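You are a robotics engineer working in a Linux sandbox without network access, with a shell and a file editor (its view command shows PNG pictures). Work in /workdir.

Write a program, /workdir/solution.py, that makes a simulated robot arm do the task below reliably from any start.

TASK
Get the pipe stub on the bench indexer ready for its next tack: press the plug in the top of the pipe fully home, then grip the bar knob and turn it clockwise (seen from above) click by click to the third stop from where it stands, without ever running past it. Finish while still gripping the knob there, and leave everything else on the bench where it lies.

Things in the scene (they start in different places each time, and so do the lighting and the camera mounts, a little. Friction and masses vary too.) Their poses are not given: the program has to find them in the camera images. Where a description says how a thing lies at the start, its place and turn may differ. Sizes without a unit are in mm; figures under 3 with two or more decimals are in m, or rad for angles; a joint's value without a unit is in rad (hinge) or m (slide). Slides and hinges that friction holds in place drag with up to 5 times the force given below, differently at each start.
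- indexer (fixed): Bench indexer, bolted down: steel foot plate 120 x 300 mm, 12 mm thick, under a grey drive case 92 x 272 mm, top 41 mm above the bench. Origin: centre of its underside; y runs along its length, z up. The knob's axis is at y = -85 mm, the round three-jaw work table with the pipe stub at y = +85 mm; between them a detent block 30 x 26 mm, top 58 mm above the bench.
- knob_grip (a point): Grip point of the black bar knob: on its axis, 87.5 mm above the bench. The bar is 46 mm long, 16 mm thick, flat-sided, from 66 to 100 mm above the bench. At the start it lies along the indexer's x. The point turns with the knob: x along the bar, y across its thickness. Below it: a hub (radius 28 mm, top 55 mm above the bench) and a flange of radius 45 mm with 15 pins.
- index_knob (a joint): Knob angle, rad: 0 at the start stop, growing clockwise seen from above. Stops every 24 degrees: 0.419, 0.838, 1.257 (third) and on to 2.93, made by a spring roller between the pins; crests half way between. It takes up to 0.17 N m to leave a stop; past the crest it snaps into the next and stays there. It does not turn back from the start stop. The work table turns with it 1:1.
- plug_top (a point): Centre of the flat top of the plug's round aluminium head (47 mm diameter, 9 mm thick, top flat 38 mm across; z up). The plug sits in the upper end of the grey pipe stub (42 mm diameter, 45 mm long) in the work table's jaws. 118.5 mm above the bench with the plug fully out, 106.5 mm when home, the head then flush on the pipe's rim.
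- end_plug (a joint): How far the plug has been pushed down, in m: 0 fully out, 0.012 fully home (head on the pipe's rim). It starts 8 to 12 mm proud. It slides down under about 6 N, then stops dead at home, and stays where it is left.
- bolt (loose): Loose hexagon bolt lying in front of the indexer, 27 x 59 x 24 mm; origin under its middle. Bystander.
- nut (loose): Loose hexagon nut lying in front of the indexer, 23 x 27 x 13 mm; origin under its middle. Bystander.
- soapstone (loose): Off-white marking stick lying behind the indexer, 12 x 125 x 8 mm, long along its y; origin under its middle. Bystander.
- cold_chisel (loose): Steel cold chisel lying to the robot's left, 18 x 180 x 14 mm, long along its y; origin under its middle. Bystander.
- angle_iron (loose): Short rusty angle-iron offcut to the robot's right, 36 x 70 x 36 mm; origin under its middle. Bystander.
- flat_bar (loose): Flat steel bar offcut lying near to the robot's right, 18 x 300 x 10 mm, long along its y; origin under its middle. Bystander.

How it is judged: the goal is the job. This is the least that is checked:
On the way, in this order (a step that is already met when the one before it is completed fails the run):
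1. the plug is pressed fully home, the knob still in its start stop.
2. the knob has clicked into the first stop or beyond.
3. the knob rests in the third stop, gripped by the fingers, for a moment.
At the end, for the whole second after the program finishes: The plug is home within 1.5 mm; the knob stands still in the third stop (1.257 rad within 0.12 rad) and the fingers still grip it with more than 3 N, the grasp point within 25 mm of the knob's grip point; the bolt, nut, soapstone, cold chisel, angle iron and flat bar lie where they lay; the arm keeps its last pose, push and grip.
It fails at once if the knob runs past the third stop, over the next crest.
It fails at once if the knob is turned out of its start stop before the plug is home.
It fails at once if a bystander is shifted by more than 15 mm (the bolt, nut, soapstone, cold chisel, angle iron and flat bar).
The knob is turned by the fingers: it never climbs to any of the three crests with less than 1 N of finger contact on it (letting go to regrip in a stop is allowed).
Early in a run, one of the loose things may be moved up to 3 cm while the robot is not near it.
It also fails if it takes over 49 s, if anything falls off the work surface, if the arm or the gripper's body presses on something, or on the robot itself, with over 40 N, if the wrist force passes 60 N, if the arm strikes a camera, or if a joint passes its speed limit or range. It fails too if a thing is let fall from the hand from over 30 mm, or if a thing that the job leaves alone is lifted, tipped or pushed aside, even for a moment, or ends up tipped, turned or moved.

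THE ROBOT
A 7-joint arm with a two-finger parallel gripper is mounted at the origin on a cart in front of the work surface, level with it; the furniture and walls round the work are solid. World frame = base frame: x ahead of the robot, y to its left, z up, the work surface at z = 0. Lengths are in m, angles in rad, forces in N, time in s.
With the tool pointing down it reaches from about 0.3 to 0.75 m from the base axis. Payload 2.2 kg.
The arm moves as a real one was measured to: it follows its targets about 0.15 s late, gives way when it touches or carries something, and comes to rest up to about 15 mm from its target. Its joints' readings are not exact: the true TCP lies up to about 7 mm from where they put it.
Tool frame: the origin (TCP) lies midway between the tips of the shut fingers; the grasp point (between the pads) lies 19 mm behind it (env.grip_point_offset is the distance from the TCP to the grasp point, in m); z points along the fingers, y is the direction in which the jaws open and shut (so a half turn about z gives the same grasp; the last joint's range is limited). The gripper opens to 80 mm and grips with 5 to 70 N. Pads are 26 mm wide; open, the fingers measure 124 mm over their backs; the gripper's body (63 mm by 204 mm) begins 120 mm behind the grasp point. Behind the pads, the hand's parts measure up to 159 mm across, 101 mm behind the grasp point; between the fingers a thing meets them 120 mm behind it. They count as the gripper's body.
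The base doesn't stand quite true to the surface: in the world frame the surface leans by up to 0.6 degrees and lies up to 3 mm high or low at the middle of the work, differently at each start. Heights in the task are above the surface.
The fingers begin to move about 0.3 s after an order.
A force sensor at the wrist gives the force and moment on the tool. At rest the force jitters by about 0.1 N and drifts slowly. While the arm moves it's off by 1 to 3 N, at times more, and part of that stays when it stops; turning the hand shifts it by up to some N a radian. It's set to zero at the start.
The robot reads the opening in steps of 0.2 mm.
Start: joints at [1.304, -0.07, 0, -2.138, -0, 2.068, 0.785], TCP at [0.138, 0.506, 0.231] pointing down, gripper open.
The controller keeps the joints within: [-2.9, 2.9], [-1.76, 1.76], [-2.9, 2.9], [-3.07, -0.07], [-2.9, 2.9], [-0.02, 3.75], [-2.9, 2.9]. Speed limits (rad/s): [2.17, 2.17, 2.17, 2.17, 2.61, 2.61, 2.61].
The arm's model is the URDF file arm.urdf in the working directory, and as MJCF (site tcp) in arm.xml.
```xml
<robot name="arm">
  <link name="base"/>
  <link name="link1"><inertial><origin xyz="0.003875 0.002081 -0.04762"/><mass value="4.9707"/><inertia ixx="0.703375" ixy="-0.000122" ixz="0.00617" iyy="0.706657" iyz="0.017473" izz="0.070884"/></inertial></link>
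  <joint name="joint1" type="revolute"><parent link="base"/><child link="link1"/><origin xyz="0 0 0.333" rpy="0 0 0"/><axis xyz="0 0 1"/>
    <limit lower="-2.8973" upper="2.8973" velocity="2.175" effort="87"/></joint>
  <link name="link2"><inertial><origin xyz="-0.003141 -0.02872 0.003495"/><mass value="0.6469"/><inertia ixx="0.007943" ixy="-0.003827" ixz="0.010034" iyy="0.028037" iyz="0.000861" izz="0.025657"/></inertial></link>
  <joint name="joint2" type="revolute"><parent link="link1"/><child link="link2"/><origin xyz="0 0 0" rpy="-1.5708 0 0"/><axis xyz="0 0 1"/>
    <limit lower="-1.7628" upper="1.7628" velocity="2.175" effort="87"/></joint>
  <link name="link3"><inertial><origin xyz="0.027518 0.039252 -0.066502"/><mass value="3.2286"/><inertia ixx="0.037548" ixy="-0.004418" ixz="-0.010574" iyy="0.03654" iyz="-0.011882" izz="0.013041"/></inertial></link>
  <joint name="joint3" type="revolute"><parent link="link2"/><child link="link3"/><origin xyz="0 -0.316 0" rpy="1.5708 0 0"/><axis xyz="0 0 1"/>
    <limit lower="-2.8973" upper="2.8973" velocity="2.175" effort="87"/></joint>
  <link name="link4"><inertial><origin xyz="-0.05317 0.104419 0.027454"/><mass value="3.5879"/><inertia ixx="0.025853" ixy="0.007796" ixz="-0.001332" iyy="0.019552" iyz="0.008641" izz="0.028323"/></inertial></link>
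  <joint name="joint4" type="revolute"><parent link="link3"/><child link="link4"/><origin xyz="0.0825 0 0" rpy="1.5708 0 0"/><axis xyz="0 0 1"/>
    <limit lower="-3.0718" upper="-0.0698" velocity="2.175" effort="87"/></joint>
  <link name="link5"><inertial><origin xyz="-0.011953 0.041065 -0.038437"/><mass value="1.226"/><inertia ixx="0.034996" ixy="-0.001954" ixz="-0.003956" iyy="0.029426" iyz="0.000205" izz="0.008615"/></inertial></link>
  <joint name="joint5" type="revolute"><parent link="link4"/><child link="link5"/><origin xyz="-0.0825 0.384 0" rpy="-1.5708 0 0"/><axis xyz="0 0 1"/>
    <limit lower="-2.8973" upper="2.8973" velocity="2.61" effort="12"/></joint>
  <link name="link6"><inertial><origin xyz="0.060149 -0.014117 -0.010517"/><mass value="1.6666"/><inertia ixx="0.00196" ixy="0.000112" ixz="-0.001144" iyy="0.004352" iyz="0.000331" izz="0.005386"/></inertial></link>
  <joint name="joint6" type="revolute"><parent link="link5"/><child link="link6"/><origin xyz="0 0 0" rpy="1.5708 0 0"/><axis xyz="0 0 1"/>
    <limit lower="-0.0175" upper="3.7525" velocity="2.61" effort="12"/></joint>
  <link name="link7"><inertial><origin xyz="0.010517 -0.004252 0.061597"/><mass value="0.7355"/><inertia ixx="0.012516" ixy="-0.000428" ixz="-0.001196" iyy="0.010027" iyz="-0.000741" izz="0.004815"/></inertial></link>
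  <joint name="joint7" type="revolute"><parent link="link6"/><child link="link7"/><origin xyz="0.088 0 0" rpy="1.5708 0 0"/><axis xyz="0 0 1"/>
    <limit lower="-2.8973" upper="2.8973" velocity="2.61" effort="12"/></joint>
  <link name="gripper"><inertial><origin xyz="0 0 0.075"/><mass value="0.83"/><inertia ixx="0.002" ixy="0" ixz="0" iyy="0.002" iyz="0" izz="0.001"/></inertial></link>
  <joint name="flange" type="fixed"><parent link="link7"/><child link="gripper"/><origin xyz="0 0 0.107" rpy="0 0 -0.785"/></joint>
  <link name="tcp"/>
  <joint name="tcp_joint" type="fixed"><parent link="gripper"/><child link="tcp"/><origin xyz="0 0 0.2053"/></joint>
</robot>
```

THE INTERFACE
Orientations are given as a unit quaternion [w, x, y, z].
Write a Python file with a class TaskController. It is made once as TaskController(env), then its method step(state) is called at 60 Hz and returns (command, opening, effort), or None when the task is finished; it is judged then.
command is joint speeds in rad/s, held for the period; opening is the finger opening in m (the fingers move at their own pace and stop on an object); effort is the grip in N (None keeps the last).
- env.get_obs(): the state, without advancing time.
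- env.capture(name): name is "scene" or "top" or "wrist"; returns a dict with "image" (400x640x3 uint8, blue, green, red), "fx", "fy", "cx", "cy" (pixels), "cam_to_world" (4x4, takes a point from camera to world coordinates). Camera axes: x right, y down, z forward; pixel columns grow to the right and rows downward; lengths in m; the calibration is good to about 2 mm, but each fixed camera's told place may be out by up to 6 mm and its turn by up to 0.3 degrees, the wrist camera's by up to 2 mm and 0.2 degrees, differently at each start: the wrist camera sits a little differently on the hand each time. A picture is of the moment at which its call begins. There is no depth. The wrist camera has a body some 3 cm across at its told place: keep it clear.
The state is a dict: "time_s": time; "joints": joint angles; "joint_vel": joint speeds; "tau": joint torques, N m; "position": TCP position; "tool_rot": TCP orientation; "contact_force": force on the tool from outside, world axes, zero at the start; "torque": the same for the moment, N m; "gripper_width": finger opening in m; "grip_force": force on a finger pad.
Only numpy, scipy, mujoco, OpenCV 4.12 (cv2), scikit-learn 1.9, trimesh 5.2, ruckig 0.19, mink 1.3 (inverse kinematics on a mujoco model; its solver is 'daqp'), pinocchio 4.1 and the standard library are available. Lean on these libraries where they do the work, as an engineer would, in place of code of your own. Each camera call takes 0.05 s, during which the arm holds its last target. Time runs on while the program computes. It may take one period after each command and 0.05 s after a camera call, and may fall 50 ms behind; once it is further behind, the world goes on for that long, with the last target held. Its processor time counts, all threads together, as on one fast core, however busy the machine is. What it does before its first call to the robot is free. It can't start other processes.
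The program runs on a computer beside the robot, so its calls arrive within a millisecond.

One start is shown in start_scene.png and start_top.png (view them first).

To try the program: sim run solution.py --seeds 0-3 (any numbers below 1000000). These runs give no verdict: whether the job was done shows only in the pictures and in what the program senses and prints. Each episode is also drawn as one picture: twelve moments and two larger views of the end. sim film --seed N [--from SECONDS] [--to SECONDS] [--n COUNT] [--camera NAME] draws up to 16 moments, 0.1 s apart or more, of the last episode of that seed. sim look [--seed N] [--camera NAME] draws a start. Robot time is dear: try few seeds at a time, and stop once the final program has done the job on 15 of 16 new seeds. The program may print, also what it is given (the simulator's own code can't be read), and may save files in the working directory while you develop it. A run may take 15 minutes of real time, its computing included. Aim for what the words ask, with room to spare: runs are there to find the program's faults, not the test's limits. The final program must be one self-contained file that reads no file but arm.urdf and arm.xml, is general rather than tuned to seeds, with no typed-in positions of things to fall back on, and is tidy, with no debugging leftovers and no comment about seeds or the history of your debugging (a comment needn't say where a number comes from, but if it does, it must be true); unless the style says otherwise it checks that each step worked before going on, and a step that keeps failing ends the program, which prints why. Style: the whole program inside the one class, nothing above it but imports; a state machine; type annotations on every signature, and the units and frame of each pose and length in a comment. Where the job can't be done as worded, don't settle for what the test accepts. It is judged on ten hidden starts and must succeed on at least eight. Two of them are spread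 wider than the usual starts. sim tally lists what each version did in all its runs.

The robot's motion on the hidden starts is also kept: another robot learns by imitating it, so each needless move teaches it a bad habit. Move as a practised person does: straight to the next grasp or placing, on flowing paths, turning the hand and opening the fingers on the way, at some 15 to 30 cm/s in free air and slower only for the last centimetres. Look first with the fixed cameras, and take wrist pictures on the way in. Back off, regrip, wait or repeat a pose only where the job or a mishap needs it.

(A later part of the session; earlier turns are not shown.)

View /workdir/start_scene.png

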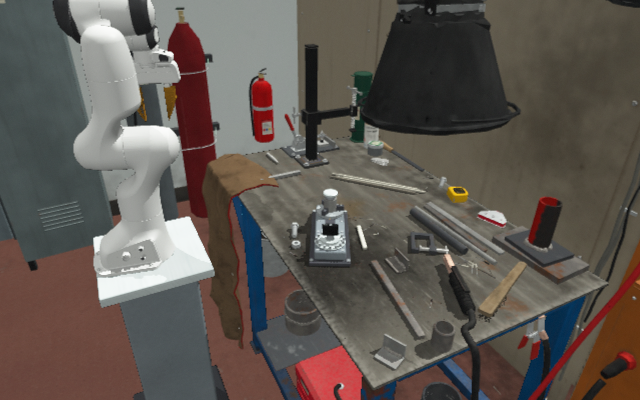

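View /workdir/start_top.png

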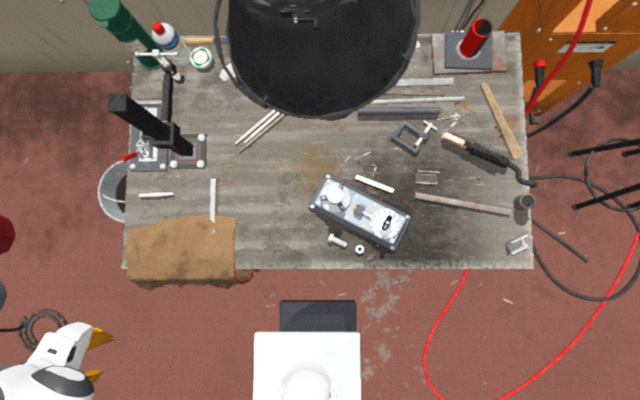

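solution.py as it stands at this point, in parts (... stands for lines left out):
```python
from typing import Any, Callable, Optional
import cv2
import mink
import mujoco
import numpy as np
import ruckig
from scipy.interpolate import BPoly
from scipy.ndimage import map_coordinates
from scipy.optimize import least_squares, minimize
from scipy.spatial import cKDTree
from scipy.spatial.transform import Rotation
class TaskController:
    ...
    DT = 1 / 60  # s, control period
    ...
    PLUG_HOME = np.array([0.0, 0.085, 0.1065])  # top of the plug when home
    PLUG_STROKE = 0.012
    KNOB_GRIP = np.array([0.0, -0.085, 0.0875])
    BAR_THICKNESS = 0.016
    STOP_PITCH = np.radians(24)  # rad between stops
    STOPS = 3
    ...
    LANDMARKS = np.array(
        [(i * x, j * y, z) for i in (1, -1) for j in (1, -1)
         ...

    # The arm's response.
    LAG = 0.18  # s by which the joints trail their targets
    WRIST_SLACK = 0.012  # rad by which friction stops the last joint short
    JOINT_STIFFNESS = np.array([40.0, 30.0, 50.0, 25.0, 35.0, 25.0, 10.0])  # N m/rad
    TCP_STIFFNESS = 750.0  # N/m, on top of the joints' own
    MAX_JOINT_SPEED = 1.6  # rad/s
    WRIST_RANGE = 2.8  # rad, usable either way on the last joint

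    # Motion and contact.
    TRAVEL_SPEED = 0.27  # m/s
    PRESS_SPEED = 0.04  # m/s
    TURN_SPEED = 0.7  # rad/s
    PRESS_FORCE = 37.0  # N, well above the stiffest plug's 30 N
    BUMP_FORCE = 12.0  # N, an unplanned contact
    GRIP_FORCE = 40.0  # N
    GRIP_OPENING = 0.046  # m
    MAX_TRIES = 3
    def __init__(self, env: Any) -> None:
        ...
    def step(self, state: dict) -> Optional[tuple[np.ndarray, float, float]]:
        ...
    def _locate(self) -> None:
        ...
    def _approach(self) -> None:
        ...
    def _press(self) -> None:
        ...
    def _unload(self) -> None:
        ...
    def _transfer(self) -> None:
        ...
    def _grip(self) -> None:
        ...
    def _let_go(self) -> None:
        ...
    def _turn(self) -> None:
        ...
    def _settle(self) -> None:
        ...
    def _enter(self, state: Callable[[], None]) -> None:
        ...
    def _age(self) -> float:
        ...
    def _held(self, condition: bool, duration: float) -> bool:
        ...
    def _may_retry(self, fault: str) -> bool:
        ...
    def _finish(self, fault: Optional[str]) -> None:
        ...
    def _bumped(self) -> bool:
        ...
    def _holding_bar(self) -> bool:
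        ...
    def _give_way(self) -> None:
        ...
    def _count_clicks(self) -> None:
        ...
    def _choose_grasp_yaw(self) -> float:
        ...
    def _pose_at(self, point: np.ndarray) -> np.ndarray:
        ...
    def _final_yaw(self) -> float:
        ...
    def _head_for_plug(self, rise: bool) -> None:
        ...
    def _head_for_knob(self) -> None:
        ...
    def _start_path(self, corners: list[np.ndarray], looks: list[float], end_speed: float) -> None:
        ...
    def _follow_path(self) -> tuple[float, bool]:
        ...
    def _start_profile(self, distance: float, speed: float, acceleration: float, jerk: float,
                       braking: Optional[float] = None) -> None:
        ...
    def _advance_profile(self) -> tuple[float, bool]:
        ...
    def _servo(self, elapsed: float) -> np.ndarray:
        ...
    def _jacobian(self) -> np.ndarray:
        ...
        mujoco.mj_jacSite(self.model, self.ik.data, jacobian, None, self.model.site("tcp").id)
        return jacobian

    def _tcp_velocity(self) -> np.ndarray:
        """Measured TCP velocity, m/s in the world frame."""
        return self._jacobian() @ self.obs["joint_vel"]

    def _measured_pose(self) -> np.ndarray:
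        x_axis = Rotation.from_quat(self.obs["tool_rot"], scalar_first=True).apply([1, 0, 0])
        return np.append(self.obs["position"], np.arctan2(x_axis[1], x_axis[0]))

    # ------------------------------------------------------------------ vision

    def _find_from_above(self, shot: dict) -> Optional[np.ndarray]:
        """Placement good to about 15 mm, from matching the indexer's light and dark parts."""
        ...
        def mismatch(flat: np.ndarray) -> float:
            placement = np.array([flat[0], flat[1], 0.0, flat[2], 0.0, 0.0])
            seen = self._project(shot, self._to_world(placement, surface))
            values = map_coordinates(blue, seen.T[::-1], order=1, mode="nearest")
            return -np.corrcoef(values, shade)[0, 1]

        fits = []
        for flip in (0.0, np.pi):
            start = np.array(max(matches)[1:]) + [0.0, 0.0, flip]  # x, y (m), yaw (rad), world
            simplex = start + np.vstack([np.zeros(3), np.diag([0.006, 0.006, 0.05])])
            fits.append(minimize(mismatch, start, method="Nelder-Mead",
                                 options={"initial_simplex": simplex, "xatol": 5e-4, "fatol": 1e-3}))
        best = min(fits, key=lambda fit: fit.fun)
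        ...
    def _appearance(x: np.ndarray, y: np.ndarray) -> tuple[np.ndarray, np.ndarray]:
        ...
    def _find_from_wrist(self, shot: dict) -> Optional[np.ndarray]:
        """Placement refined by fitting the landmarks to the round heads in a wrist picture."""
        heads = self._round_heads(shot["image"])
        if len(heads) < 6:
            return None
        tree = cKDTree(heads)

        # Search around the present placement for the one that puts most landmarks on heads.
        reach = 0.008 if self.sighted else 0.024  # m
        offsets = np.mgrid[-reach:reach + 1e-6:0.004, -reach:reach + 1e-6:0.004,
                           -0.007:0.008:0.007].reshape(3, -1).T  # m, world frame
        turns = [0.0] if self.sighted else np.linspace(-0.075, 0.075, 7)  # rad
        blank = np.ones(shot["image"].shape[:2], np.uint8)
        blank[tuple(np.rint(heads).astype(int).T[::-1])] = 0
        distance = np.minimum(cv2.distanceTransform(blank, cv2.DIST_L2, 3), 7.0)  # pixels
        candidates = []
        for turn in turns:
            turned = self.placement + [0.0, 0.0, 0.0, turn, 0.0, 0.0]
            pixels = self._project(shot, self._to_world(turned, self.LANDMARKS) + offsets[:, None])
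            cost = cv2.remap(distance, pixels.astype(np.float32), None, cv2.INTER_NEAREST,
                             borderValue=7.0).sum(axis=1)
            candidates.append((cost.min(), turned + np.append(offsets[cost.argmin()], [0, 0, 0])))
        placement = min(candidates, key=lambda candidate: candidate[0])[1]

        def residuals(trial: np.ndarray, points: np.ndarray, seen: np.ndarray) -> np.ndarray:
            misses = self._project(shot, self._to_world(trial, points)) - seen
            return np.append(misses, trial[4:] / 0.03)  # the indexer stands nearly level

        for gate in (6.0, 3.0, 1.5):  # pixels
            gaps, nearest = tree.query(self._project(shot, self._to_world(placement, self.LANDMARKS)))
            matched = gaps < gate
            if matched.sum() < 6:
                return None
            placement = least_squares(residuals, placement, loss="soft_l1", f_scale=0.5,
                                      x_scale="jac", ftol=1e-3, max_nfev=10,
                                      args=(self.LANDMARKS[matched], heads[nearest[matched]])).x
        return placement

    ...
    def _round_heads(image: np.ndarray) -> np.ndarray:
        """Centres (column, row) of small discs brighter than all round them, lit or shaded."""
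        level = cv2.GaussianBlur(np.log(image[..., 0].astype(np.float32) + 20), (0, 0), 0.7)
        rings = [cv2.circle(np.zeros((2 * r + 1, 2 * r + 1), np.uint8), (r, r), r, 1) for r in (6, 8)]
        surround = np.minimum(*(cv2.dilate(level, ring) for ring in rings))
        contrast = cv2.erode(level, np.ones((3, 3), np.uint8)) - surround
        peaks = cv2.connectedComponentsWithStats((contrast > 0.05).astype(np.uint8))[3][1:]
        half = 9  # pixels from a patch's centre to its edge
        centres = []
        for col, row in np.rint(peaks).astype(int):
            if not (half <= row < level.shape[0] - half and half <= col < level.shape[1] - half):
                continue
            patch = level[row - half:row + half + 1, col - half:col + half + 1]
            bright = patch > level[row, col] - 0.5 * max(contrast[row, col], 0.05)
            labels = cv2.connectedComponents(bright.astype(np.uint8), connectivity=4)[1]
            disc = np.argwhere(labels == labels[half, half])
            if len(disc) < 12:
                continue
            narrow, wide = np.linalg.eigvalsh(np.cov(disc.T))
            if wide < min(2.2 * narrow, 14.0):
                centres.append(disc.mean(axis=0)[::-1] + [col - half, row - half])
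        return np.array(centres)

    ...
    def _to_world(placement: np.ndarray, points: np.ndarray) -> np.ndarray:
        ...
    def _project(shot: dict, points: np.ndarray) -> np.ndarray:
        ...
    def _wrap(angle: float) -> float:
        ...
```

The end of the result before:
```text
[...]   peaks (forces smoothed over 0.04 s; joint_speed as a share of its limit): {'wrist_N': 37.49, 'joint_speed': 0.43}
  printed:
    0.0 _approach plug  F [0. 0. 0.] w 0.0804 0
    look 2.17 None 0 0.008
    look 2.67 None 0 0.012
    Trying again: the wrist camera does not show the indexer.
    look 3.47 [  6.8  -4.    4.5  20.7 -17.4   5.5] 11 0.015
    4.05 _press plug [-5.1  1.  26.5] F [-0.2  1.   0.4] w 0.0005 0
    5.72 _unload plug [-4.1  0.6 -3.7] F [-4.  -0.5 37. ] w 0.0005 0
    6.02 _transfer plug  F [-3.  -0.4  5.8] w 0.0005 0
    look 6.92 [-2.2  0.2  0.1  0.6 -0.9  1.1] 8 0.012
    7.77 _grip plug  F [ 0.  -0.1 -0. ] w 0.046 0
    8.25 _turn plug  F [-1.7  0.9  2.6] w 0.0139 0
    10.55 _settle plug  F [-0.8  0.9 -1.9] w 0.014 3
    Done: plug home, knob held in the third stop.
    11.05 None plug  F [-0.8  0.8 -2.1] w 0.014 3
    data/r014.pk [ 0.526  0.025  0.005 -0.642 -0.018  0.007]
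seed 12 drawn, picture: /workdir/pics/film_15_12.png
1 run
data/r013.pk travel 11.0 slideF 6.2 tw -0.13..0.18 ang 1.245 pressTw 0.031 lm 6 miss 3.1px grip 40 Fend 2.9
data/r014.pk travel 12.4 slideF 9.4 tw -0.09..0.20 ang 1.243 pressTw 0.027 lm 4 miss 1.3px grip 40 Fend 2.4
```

```bash
cd /workdir; sed -i 's/WRIST_RANGE = 2.8 /WRIST_RANGE = 2.84 /' solution.py; sed -n 14,365p solution.py; awk 'length>100{print FILENAME": "FNR}' solution.py
```

```text

class TaskController:
    """Presses the indexer's plug home, then turns its knob three stops clockwise.

    States: locate > approach > press > unload > transfer > grip > turn > settle.
    A missed press or grip is tried again; a step that keeps failing ends the run.

    Units are m, rad, s and N. A "pose" is the TCP's [x, y, z, yaw] in the world frame with
    the tool pointing down. A "placement" is the indexer's [x, y, z, yaw, pitch, roll] in the
    world frame. The indexer frame has its origin under its middle, y towards the plug, z up.
    """

    DT = 1 / 60  # s, control period

    # The indexer: lengths in m, points in the indexer frame.
    PLUG_HOME = np.array([0.0, 0.085, 0.1065])  # top of the plug when home
    PLUG_STROKE = 0.012
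    KNOB_GRIP = np.array([0.0, -0.085, 0.0875])
    BAR_THICKNESS = 0.016
    STOP_PITCH = np.radians(24)  # rad between stops
    STOPS = 3
    # Round bright heads: foot bolts, case screws, jaw screws and the screw on the bar.
    LANDMARKS = np.array(
        [(i * x, j * y, z) for i in (1, -1) for j in (1, -1)
         for x, y, z in ((0.053, 0.138, 0.0155), (0.036, 0.03, 0.0428), (0.036, 0.126, 0.0428))]
        + [(0.036, 0.085, 0.0696), (-0.018, 0.1162, 0.0696), (-0.018, 0.0538, 0.0696),
           (0.0, -0.085, 0.101)])

    # The arm's response.
    LAG = 0.18  # s by which the joints trail their targets
    WRIST_SLACK = 0.012  # rad by which friction stops the last joint short
    JOINT_STIFFNESS = np.array([40.0, 30.0, 50.0, 25.0, 35.0, 25.0, 10.0])  # N m/rad
    TCP_STIFFNESS = 750.0  # N/m, on top of the joints' own
    MAX_JOINT_SPEED = 1.6  # rad/s
    WRIST_RANGE = 2.84  # rad, usable either way on the last joint

    # Motion and contact.
    TRAVEL_SPEED = 0.27  # m/s
    PRESS_SPEED = 0.04  # m/s
    TURN_SPEED = 0.7  # rad/s
    PRESS_FORCE = 37.0  # N, well above the stiffest plug's 30 N
    BUMP_FORCE = 12.0  # N, an unplanned contact
    GRIP_FORCE = 40.0  # N
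    GRIP_OPENING = 0.046  # m
    MAX_TRIES = 3

    def __init__(self, env: Any) -> None:
        self.model = mujoco.MjModel.from_xml_path("arm.xml")
        self.ik = mink.Configuration(self.model)
        self.tcp_task = mink.FrameTask("tcp", "site", position_cost=1.0, orientation_cost=1.0)
        self.posture_task = mink.PostureTask(self.model, cost=[0, 0, 0.1, 0, 0, 0, 0])
        self.ik_limits = [mink.ConfigurationLimit(self.model)]
        self.otg = ruckig.Ruckig(1, self.DT)
        self.profile = ruckig.InputParameter(1)  # progress along a path (m) or a turn (rad)
        self.profile_out = ruckig.OutputParameter(1)

        self.env = env
        self.obs = env.get_obs()
        joints = np.array(self.obs["joints"])
        self.ik.update(joints)
        self.posture_task.set_target(joints)
        self.target = joints.copy()  # rad, the sum of all commands sent
        self.halfway = joints.copy()  # rad, the planned joints after half of the lag
        self.expected = joints.copy()  # rad, after all of it: where the joints should be now
        self.trim = np.zeros(7)  # rad, integrated tracking error
        self.push = 0.0  # N, downward force asked of the arm
        self.pose = self._measured_pose()  # the pose being commanded
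        self.opening = self.obs["gripper_width"]  # m

        self.placement = np.zeros(6)
        self.grasp_yaw = 0.0  # rad, tool yaw relative to the indexer: none or a half turn
        self.sighted = False  # whether the wrist camera has confirmed the placement
        self.aim = np.zeros(3)  # m, indexer frame: where the current path takes the TCP
        self.path: Optional[BPoly] = None  # pose against the curve parameter, 0 to 1
        self.arc = np.zeros(0)  # m along the path at even steps of its parameter
        self.shift = np.zeros(4)  # pose offset that blends new sightings into the path
        self.looks: list[float] = []  # m before the path's end at which to take pictures

        self.force = np.zeros(3)  # N, world frame, smoothed
        self.twist = 0.0  # N m about world z, smoothed; positive resists a clockwise turn
        self.force_zero = np.zeros(3)  # N, world frame, reading in free air
        self.touched = False  # whether the fingers are on the plug or the knob
        self.plug_is_home = False
        self.clicks = 0
        self.twist_extreme = 0.0  # N m, highest value on a climb, lowest after a snap
        self.climbing = False  # whether the knob's resistance is rising

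        self.tries: dict[str, int] = {}
        self.state: Optional[Callable[[], None]] = self._locate
        self.entered = self.steady_since = self.obs["time_s"]  # s

    def step(self, state: dict) -> Optional[tuple[np.ndarray, float, float]]:
        elapsed = state["time_s"] - self.obs["time_s"]
        self.obs = state
        self.force += 0.4 * (state["contact_force"] - self.force)
        self.twist += 0.4 * (state["torque"][2] - self.twist)
        self.state()
        if self.state is None:
            return None
        return self._servo(elapsed), self.opening, self.GRIP_FORCE

    # ------------------------------------------------------------------ states

    def _locate(self) -> None:
        """Find the indexer from above and set off for the plug, shutting the fingers."""
        placement = self._find_from_above(self.env.capture("top"))
        if placement is None:
            self._may_retry("the top camera does not show the indexer")
            return
        self.placement = placement
        self.grasp_yaw = self._choose_grasp_yaw()
        self.opening = 0.0
        self._head_for_plug(rise=False)

    def _approach(self) -> None:
        """Sweep down to just above the plug, taking wrist pictures on the way."""
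        _, arrived = self._follow_path()
        if self._bumped():
            self._finish("the hand met something on the way to the plug")
        elif not self.sighted and not self.looks:
            if self._may_retry("the wrist camera does not show the indexer"):
                self._head_for_plug(rise=True)
        elif arrived:
            self.force_zero = self.force.copy()
            self._enter(self._press)

    def _press(self) -> None:
        """Push the plug down until it stands still under the full pressing force."""
        home = self._pose_at(self.PLUG_HOME)
        load = self.force[2] - self.force_zero[2]  # N
        self.touched |= load > 3.0
        lowest = home[2] - (0.0 if self.touched else 0.015)  # m, world z
        if self.pose[2] > lowest:
            self.pose[2] -= self.PRESS_SPEED * self.DT
        if self.touched:
            self.push += min(4.0 * (self.PRESS_FORCE - load), 45.0) * self.DT
        height = self.obs["position"][2] - home[2]  # m above home
        stalled = self._held(load > self.PRESS_FORCE - 2.5 and abs(self._tcp_velocity()[2]) < 0.004,
                             0.2)
        if stalled or self._age() > 4.0 or height < -0.014:
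            self.plug_is_home = stalled and -0.01 < height < 0.005
            self._enter(self._unload)

    def _unload(self) -> None:
        """Take the force off before moving sideways, so as not to drag the work table round."""
        self.push = max(self.push - 180.0 * self.DT, 0.0)
        self.pose[2] += self.PRESS_SPEED * self.DT
        if self.push > 0.0 or (self.force[2] - self.force_zero[2] > 8.0 and self._age() < 1.0):
            return
        if self.plug_is_home:
            self._head_for_knob()
        elif self._may_retry("the plug did not stop at its home height"):
            self._head_for_plug(rise=True)

    def _transfer(self) -> None:
        """Arc over to the knob, opening on the way, and lower the fingers round the bar."""
        remaining, arrived = self._follow_path()
        # The fingers answer late, so they are told to close just before the path ends.
        self.opening = self.GRIP_OPENING if remaining > 0.004 else 0.0
        if self._age() > 0.6 and self._bumped():
            if self._may_retry("the fingers met something on the way to the knob"):
                self._head_for_knob()
        elif arrived:
            self.force_zero = self.force.copy()
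            self._enter(self._grip)

    def _grip(self) -> None:
        """Wait until the pads lie flat and firm on the bar."""
        self.touched |= self.obs["gripper_width"] < self.BAR_THICKNESS + 0.01
        if self._held(self._holding_bar(), 0.05):
            self.twist_extreme = self.twist
            turn = self.pose[3] - self._final_yaw() + self.WRIST_SLACK  # rad
            self._start_profile(turn, self.TURN_SPEED, 2.0, 15.0)
            self._enter(self._turn)
        elif self._age() > 2.0 and self._may_retry("the fingers did not close on the bar"):
            self.opening = self.GRIP_OPENING
            self._enter(self._let_go)

    def _let_go(self) -> None:
        """Open up after a bad grip, then come in again."""
        if self.obs["gripper_width"] > self.GRIP_OPENING - 0.004:
            self._head_for_knob()
        elif self._age() > 2.0:
            self._finish("the fingers did not open")

    def _turn(self) -> None:
        """Turn clockwise about the knob's axis, counting the clicks."""
        remaining, arrived = self._advance_profile()
        self.pose[3] = self._final_yaw() - self.WRIST_SLACK + remaining
        self._give_way()
        self._count_clicks()
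        if self.obs["grip_force"] < 3.0:
            self._finish("the grip on the knob was lost")
        elif arrived:
            self._enter(self._settle)

    def _settle(self) -> None:
        """Check that the knob rests in the third stop, still gripped."""
        self._count_clicks()
        error = self._wrap(self._measured_pose()[3] - self._final_yaw())  # rad
        resting = abs(error) < 0.05 and abs(self.obs["joint_vel"][6]) < 0.05
        if self._held(resting and self._holding_bar() and self.clicks == self.STOPS, 0.3):
            self._finish(None)
        elif self._age() > 2.0:
            self._finish(f"the knob is not confirmed in the third stop: {self.clicks} clicks felt, "
                         f"hand {error:+.2f} rad from the stop")

    # ------------------------------------------------------------------ state helpers

    def _enter(self, state: Callable[[], None]) -> None:
        self.state = state
        self.entered = self.steady_since = self.obs["time_s"]

    def _age(self) -> float:
        """Seconds spent in the current state."""
        return self.obs["time_s"] - self.entered

    def _held(self, condition: bool, duration: float) -> bool:
        """Whether a condition, checked at every step, has been true for `duration` s."""
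        if not condition:
            self.steady_since = self.obs["time_s"]
        return self.obs["time_s"] - self.steady_since >= duration

    def _may_retry(self, fault: str) -> bool:
        """Count a fault, and end the run if it keeps coming back."""
        self.tries[fault] = self.tries.get(fault, 0) + 1
        if self.tries[fault] >= self.MAX_TRIES:
            self._finish(fault)
            return False
        print(f"Trying again: {fault}.")
        return True

    def _finish(self, fault: Optional[str]) -> None:
        print(f"Stopped: {fault}." if fault else "Done: plug home, knob held in the third stop.")
        self.state = None

    def _bumped(self) -> bool:
        return bool(np.linalg.norm(self.force) > self.BUMP_FORCE)

    def _holding_bar(self) -> bool:
        return (self.obs["grip_force"] > 0.6 * self.GRIP_FORCE
                and abs(self.obs["gripper_width"] - self.BAR_THICKNESS) < 0.004)

    def _give_way(self) -> None:
        """Yield to forces from the knob, so that the hand turns about the knob's own axis."""
        load = self.force - self.force_zero  # N, world frame
        self.pose[:3] += 0.003 * (load - np.clip(load, -2.5, 2.5)) * self.DT

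    def _count_clicks(self) -> None:
        """Each click is one rise and fall of the moment with which the knob resists."""
        sign = 1.0 if self.climbing else -1.0
        swing = sign * (self.twist_extreme - self.twist)  # N m back from the last extreme
        if swing < 0.0:
            self.twist_extreme = self.twist
        elif swing > 0.08:
            self.clicks += self.climbing
            self.climbing = not self.climbing
            self.twist_extreme = self.twist

    # ------------------------------------------------------------------ planning

    def _choose_grasp_yaw(self) -> float:
        """The grasp needing the least wrist motion that leaves the wrist room for the turn."""
        knob = self._to_world(self.placement, self.KNOB_GRIP)
        joints = self.obs["joints"]
        swing = np.arctan2(knob[1], knob[0]) - joints[0]  # rad, base rotation to face the knob
        options = np.pi * np.arange(-2, 3)
        rotation = self.placement[3] + options - self.pose[3]
        wrist = joints[6] + swing - rotation  # rad, last joint at the grip
        fits = (wrist > -self.WRIST_RANGE) & (wrist + self.STOPS * self.STOP_PITCH < self.WRIST_RANGE)
        return float(options[np.argmin(np.where(fits, abs(wrist - joints[6]), np.inf))])

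    def _pose_at(self, point: np.ndarray) -> np.ndarray:
        """Pose with the TCP at `point` (m, indexer frame) and the jaws square to the bar."""
        return np.append(self._to_world(self.placement, point), self.placement[3] + self.grasp_yaw)

    def _final_yaw(self) -> float:
        """Tool yaw (rad, world frame) with the knob in the third stop."""
        return self.placement[3] + self.grasp_yaw - self.STOPS * self.STOP_PITCH

    def _head_for_plug(self, rise: bool) -> None:
        """Plan the path to the plug; with `rise`, go up first for a fresh view."""
        self.aim = self.PLUG_HOME + [0.0, 0.0, self.PLUG_STROKE + 0.006]
        above = self._pose_at(self.aim + [0.0, 0.0, 0.11])
        corners = [np.r_[self.pose[:2], above[2:]], above] if rise else [above]
        self._start_path(corners, [0.05] if rise else [0.15, 0.05], self.PRESS_SPEED)
        self._enter(self._approach)

    def _head_for_knob(self) -> None:
        """Plan the path to the knob: up, clear over the bar and straight down round it."""
        self.aim = self.KNOB_GRIP - [0.0, 0.0, self.env.grip_point_offset - 0.002]
        above = self._pose_at(self.aim + [0.0, 0.0, 0.08])
        self._start_path([np.r_[self.pose[:2], above[2:]], above, above], [0.07], 0.0)
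        self._enter(self._transfer)

    def _start_path(self, corners: list[np.ndarray], looks: list[float], end_speed: float) -> None:
        """Lay a Bezier curve from the present pose past the `corners` (poses) to the aim."""
        points = np.array([self.pose, *corners, self._pose_at(self.aim)])
        self.path = BPoly(points[:, None, :], [0.0, 1.0])
        steps = np.diff(self.path(np.linspace(0.0, 1.0, 400))[:, :3], axis=0)
        self.arc = np.append(0.0, np.cumsum(np.linalg.norm(steps, axis=1)))
        self.shift = np.zeros(4)
        self.looks = looks
        self.touched = False
        self._start_profile(self.arc[-1], self.TRAVEL_SPEED, 0.6, 3.0, braking=0.25)
        self.profile.target_velocity = [end_speed]
        if self.state == self._unload:  # carry on from the lift that is already under way
            self.profile.current_velocity = [self.PRESS_SPEED]

    def _follow_path(self) -> tuple[float, bool]:
        """Move one period along the path: the distance left (m), and whether it has ended."""
        remaining, arrived = self._advance_profile()
        if self.looks and remaining < self.looks[0]:
            self.looks.pop(0)
            placement = self._find_from_wrist(self.env.capture("wrist"))
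            if placement is not None:
                self.placement, self.sighted = placement, True
        self.shift += 0.12 * (self._pose_at(self.aim) - self.path(1.0) - self.shift)
        fraction = np.interp(self.arc[-1] - remaining, self.arc, np.linspace(0, 1, len(self.arc)))
        self.pose = self.path(fraction) + self.shift
        return remaining, arrived

    def _start_profile(self, distance: float, speed: float, acceleration: float, jerk: float,
                       braking: Optional[float] = None) -> None:
        """Start a jerk-limited move from rest over `distance` (m or rad; limits to match)."""
        profile = self.profile
        profile.current_position, profile.target_position = [0.0], [distance]
        profile.current_velocity, profile.target_velocity = [0.0], [0.0]
        profile.current_acceleration = [0.0]
        profile.max_velocity, profile.max_jerk = [speed], [jerk]
        profile.max_acceleration = [acceleration]
        profile.min_acceleration = [-(braking or acceleration)]

    def _advance_profile(self) -> tuple[float, bool]:
        """The distance left (m or rad) after one more period, and whether the move is over."""
        result = self.otg.update(self.profile, self.profile_out)
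        self.profile_out.pass_to_input(self.profile)
        remaining = self.profile.target_position[0] - self.profile.current_position[0]
        return max(remaining, 0.0), result == ruckig.Result.Finished

    # ------------------------------------------------------------------ arm control

    def _servo(self, elapsed: float) -> np.ndarray:
        """Joint speeds (rad/s) that realise the pose and push; `elapsed` s since the last step."""
        blend = 1 - np.exp(-2 * elapsed / self.LAG)
        self.halfway += blend * (self.ik.q - self.halfway)
        self.expected += blend * (self.halfway - self.expected)
        if not self.touched:
            # Correct the tracking in free air only, and mostly when moving slowly.
            error = self.expected - self.obs["joints"]  # rad
            gain = 1.0 / (1.0 + (np.linalg.norm(self._tcp_velocity()) / 0.08) ** 2)  # 1/s
            self.trim = np.clip(self.trim + gain * self.DT * error, -0.04, 0.04)
solution.py: 283
solution.py: 433
solution.py: 482
solution.py: 495
```

```bash
cd /workdir; python - <<'E'
s=open('solution.py').read()
def rep(a,b):
    global s
    assert s.count(a)==1,a
    s=s.replace(a,b)
rep("""        fits = (wrist > -self.WRIST_RANGE) & (wrist + self.STOPS * self.STOP_PITCH < self.WRIST_RANGE)
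""","""        fits = np.maximum(-wrist, wrist + self.STOPS * self.STOP_PITCH) < self.WRIST_RANGE
""")
rep("""            fits.append(minimize(mismatch, start, method="Nelder-Mead",
                                 options={"initial_simplex": simplex, "xatol": 5e-4, "fatol": 1e-3}))
""","""            options = {"initial_simplex": simplex, "xatol": 5e-4, "fatol": 1e-3}
            fits.append(minimize(mismatch, start, method="Nelder-Mead", options=options))
""")
rep("""            gaps, nearest = tree.query(self._project(shot, self._to_world(placement, self.LANDMARKS)))
""","""            pixels = self._project(shot, self._to_world(placement, self.LANDMARKS))
            gaps, nearest = tree.query(pixels)
""")
rep("np.zeros((2 * r + 1, 2 * r + 1), np.uint8)","np.zeros((2 * r + 1,) * 2, np.uint8)")
rep("""        stalled = self._held(load > self.PRESS_FORCE - 2.5 and abs(self._tcp_velocity()[2]) < 0.004,
                             0.2)
""","""        still = abs(self._tcp_velocity()[2]) < 0.004
        stalled = self._held(still and load > self.PRESS_FORCE - 2.5, 0.2)
""")
rep("""    def _measured_pose(self) -> np.ndarray:
""","""    def _measured_pose(self) -> np.ndarray:
        \"\"\"The pose (m and rad, world frame) that the joint readings give.\"\"\"
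""")
open('solution.py','w').write(s)
E
sim run solution.py --seeds 1000-1007
```

```text
seed 1000: ran (11.55 s)
  peaks (forces smoothed over 0.04 s; joint_speed as a share of its limit): {'wrist_N': 37.0, 'joint_speed': 0.28}
  printed:
    Done: plug home, knob held in the third stop.
seed 1001: ran (11.62 s)
  peaks (forces smoothed over 0.04 s; joint_speed as a share of its limit): {'wrist_N': 36.37, 'joint_speed': 0.29}
  printed:
    Done: plug home, knob held in the third stop.
seed 1002: ran (11.72 s)
  peaks (forces smoothed over 0.04 s; joint_speed as a share of its limit): {'wrist_N': 36.39, 'joint_speed': 0.3}
  printed:
    Done: plug home, knob held in the third stop.
seed 1003: ran (11.1 s)
  peaks (forces smoothed over 0.04 s; joint_speed as a share of its limit): {'wrist_N': 36.99, 'joint_speed': 0.28}
  printed:
    Done: plug home, knob held in the third stop.
seed 1004: ran (11.72 s)
  peaks (forces smoothed over 0.04 s; joint_speed as a share of its limit): {'wrist_N': 36.18, 'joint_speed': 0.28}
  printed:
    Done: plug home, knob held in the third stop.
seed 1005: ran (11.77 s)
  peaks (forces smoothed over 0.04 s; joint_speed as a share of its limit): {'wrist_N': 36.27, 'joint_speed': 0.29}
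  printed:
    Done: plug home, knob held in the third stop.
seed 1006: ran (11.55 s)
  peaks (forces smoothed over 0.04 s; joint_speed as a share of its limit): {'wrist_N': 37.22, 'joint_speed': 0.28}
  printed:
    Done: plug home, knob held in the third stop.
seed 1007: ran (11.43 s)
  peaks (forces smoothed over 0.04 s; joint_speed as a share of its limit): {'wrist_N': 37.86, 'joint_speed': 0.28}
  printed:
    Done: plug home, knob held in the third stop.
seed 1000 drawn, picture: /workdir/pics/film_23_1000.png
seed 1001 drawn, picture: /workdir/pics/film_23_1001.png
seed 1002 drawn, picture: /workdir/pics/film_23_1002.png
seed 1003 drawn, picture: /workdir/pics/film_23_1003.png
seed 1004 drawn, picture: /workdir/pics/film_23_1004.png
seed 1005 drawn, picture: /workdir/pics/film_23_1005.png
seed 1006 drawn, picture: /workdir/pics/film_23_1006.png
seed 1007 drawn, picture: /workdir/pics/film_23_1007.png
8 run
```

```bash
cd /workdir; sim run solution.py --seeds 1008-1015 | grep -v drawn; for s in $(seq 1000 1015); do sim film --seed $s --from 0 --to 11 --n 2 --camera top | tail -1; done | head -3; python - <<'E'
import cv2,glob,numpy as np
T=[]
for s in range(1000,1016):
    im=cv2.imread(glob.glob(f'pics/film_*_{s}.png')[0])[675:,:600];im=cv2.resize(im,(450,338));cv2.putText(im,str(s),(90,30),0,.7,(0,255,255),2);T.append(im)
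cv2.imwrite('m.png',np.vstack([np.hstack(T[i:i+4]) for i in range(0,16,4)]))
print(cv2.imread(glob.glob('pics/part_*_1000.png')[0]).shape)
E
```

View /workdir/m.png

```text
seed 1008: ran (11.93 s)
  peaks (forces smoothed over 0.04 s; joint_speed as a share of its limit): {'wrist_N': 37.52, 'joint_speed': 0.28}
  printed:
    Done: plug home, knob held in the third stop.
seed 1009: ran (11.77 s)
  peaks (forces smoothed over 0.04 s; joint_speed as a share of its limit): {'wrist_N': 36.37, 'joint_speed': 0.29}
  printed:
    Done: plug home, knob held in the third stop.
seed 1010: ran (11.32 s)
  peaks (forces smoothed over 0.04 s; joint_speed as a share of its limit): {'wrist_N': 36.11, 'joint_speed': 0.28}
  printed:
    Done: plug home, knob held in the third stop.
seed 1011: ran (11.95 s)
  peaks (forces smoothed over 0.04 s; joint_speed as a share of its limit): {'wrist_N': 36.91, 'joint_speed': 0.29}
  printed:
    Done: plug home, knob held in the third stop.
seed 1012: ran (11.6 s)
  peaks (forces smoothed over 0.04 s; joint_speed as a share of its limit): {'wrist_N': 37.05, 'joint_speed': 0.29}
  printed:
    Done: plug home, knob held in the third stop.
seed 1013: ran (11.42 s)
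  peaks (forces smoothed over 0.04 s; joint_speed as a share of its limit): {'wrist_N': 35.37, 'joint_speed': 0.3}
  printed:
    Done: plug home, knob held in the third stop.
seed 1014: ran (11.85 s)
  peaks (forces smoothed over 0.04 s; joint_speed as a share of its limit): {'wrist_N': 37.08, 'joint_speed': 0.29}
  printed:
    Done: plug home, knob held in the third stop.
seed 1015: ran (11.65 s)
  peaks (forces smoothed over 0.04 s; joint_speed as a share of its limit): {'wrist_N': 37.35, 'joint_speed': 0.28}
  printed:
    Done: plug home, knob held in the third stop.
8 run
picture: /workdir/pics/part_1_1000.png
picture: /workdir/pics/part_2_1001.png
picture: /workdir/pics/part_3_1002.png
(450, 1200, 3)
```

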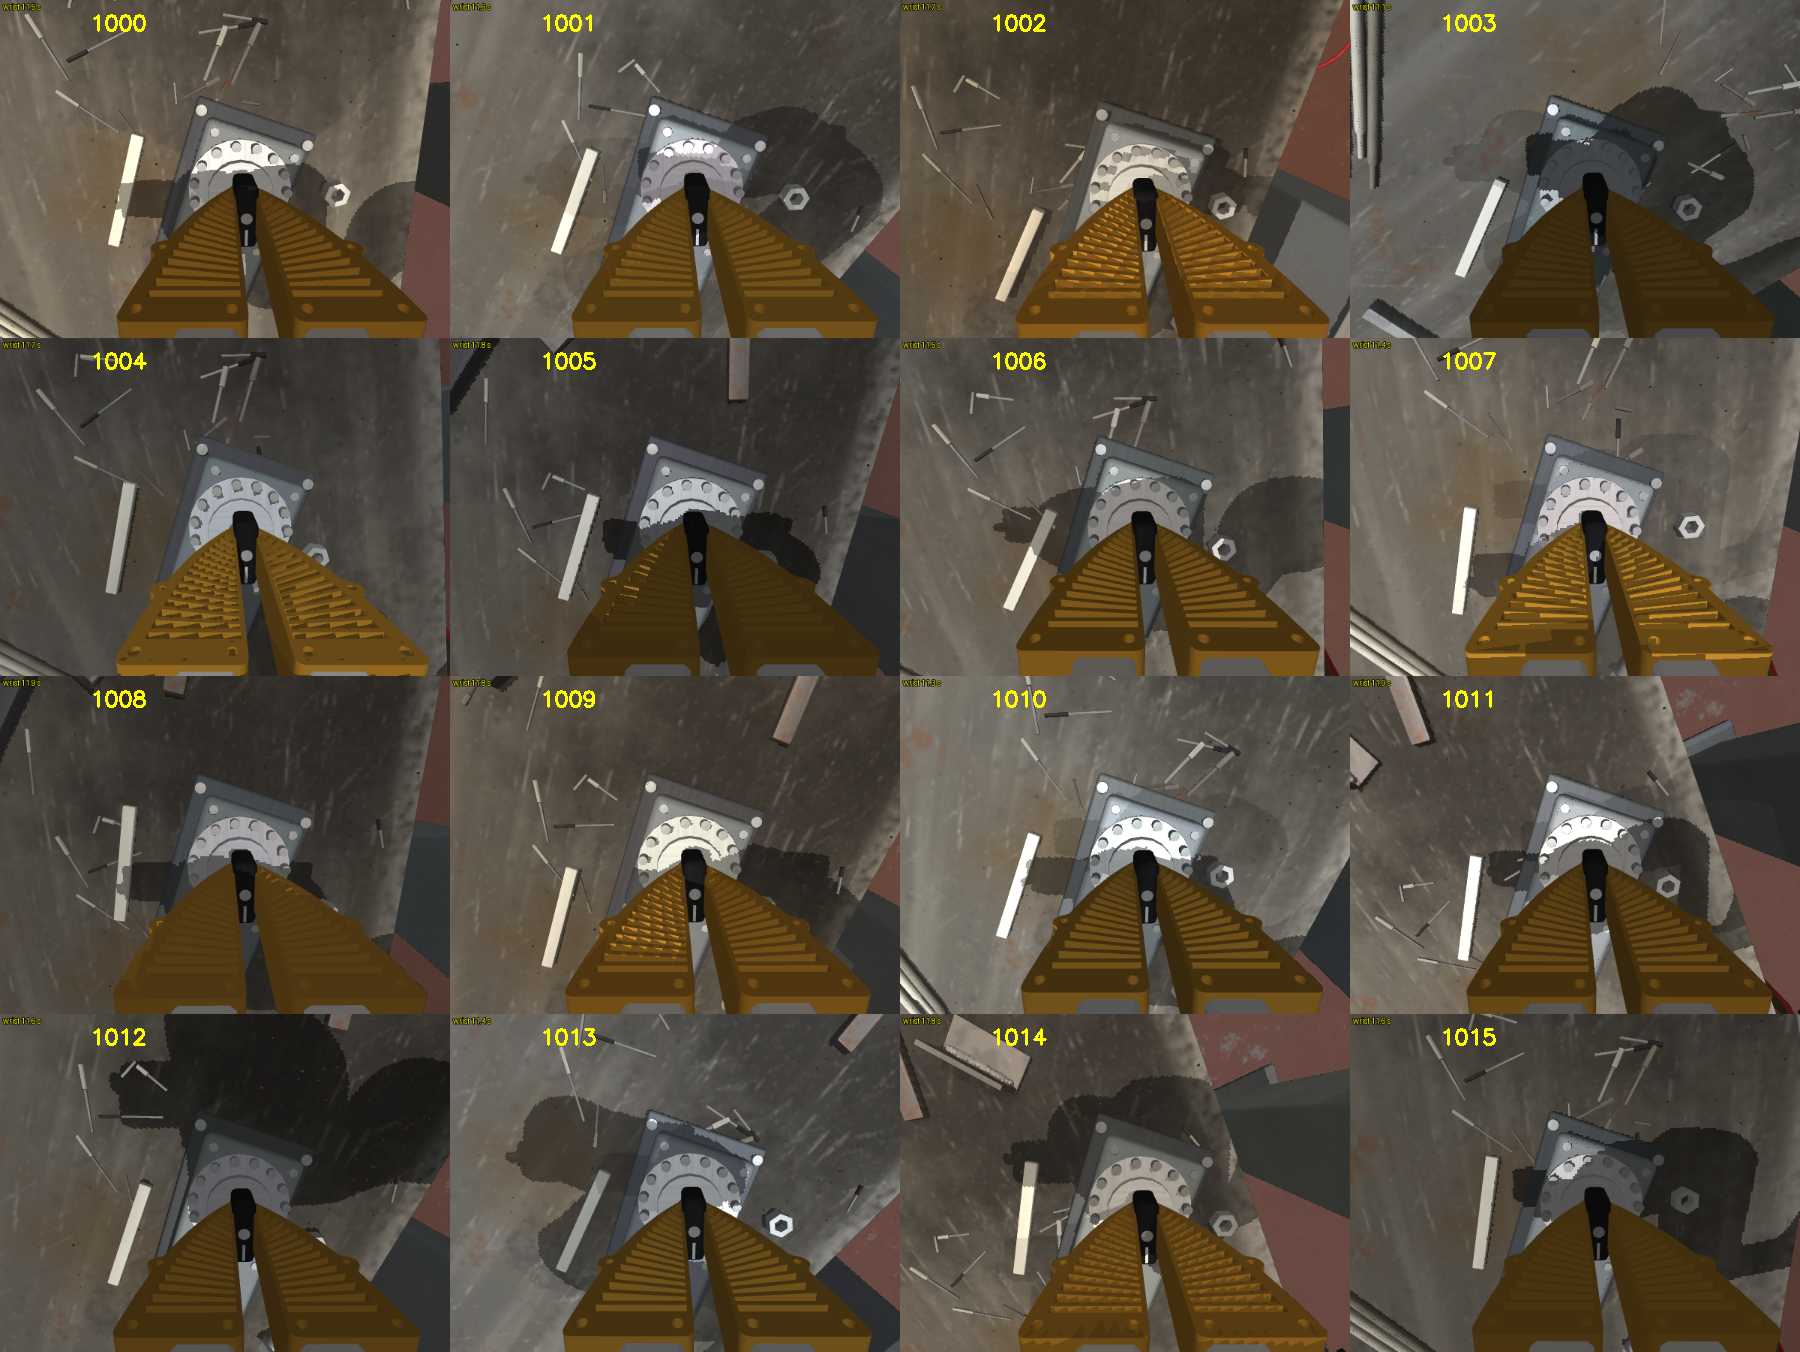

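```bash
cd /workdir; for s in $(seq 1000 1015); do sim film --seed $s --from 0 --to 11 --n 2 --camera scene >/dev/null; done; python - <<'E'
import cv2,glob,numpy as np,os
T=[]
for s in range(1000,1016):
    im=cv2.imread(max(glob.glob(f'pics/part_*_{s}.png'),key=os.path.getmtime));a,b=im[:,:600],im[:,600:]
    c=lambda x:cv2.resize(x[160:380,200:480],None,fx=.85,fy=.85)
    t=np.hstack([c(a),c(b)]);cv2.putText(t,str(s),(5,20),0,.6,(0,255,255),2);T.append(t)
cv2.imwrite('m.png',cv2.resize(np.vstack([np.hstack(T[i:i+3]) if i<15 else np.hstack([T[15],T[0]*0,T[0]*0]) for i in range(0,16,3)]),None,fx=1.35,fy=1.35,interpolation=cv2.INTER_CUBIC))
E
sim tally | tail -30; grep -n -i "seed\|debug" solution.py
```

View /workdir/m.png

```text
version 1, probe0.py: 1 runs, on seeds 0; peak wrist force 0 N, highest fall 0 mm, largest shift of a thing to be left alone 0 mm
version 2, probe1.py: 2 runs, on seeds 0,20; peak wrist force 3 N, highest fall 0 mm, largest shift of a thing to be left alone 0 mm
version 3, dev.py: 1 runs, on seeds 20; peak wrist force 38 N, highest fall 0 mm, largest shift of a thing to be left alone 0 mm
version 4, dev.py: 2 runs, on seeds 20,40; peak wrist force 37 N, highest fall 0 mm, largest shift of a thing to be left alone 0 mm
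version 5, dev.py: 4 runs, on seeds 23,45,61,88; peak wrist force 38 N, highest fall 0 mm, largest shift of a thing to be left alone 0 mm
version 6, dev.py: 3 runs, on seeds 23,45,88; peak wrist force 38 N, highest fall 0 mm, largest shift of a thing to be left alone 0 mm
version 7, faultA.py: 1 runs, on seeds 5; peak wrist force 37 N, highest fall 0 mm, largest shift of a thing to be left alone 0 mm
version 8, faultB.py: 1 runs, on seeds 12; peak wrist force 38 N, highest fall 0 mm, largest shift of a thing to be left alone 0 mm
version 9, solution.py as it stands: 16 runs, on seeds 1000-1015; peak wrist force 38 N, highest fall 0 mm, largest shift of a thing to be left alone 0 mm
```

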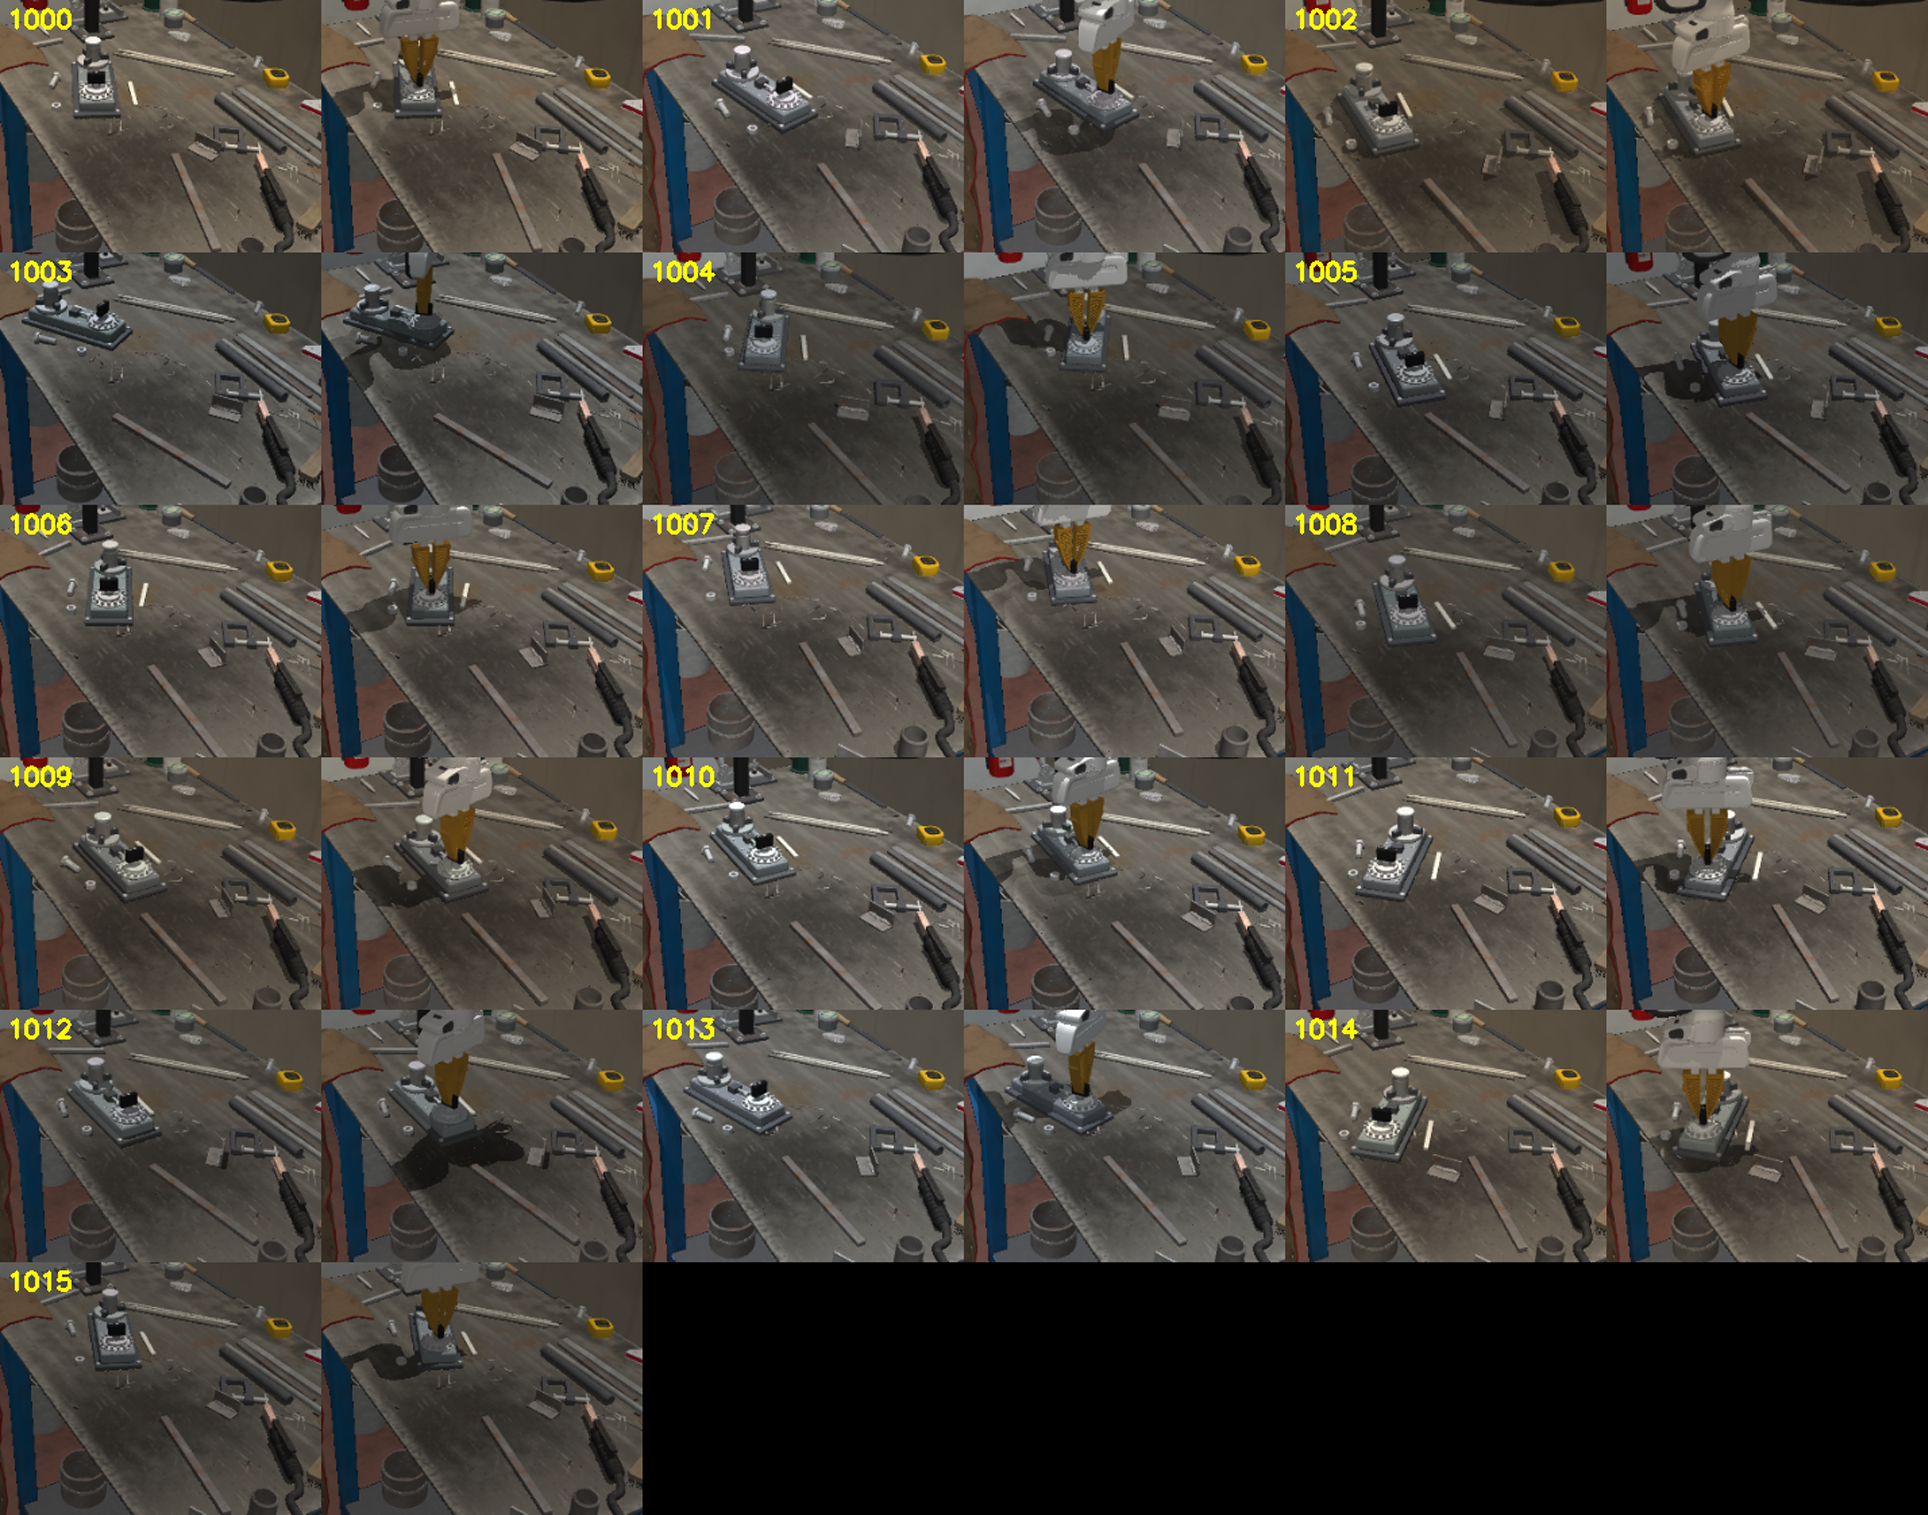

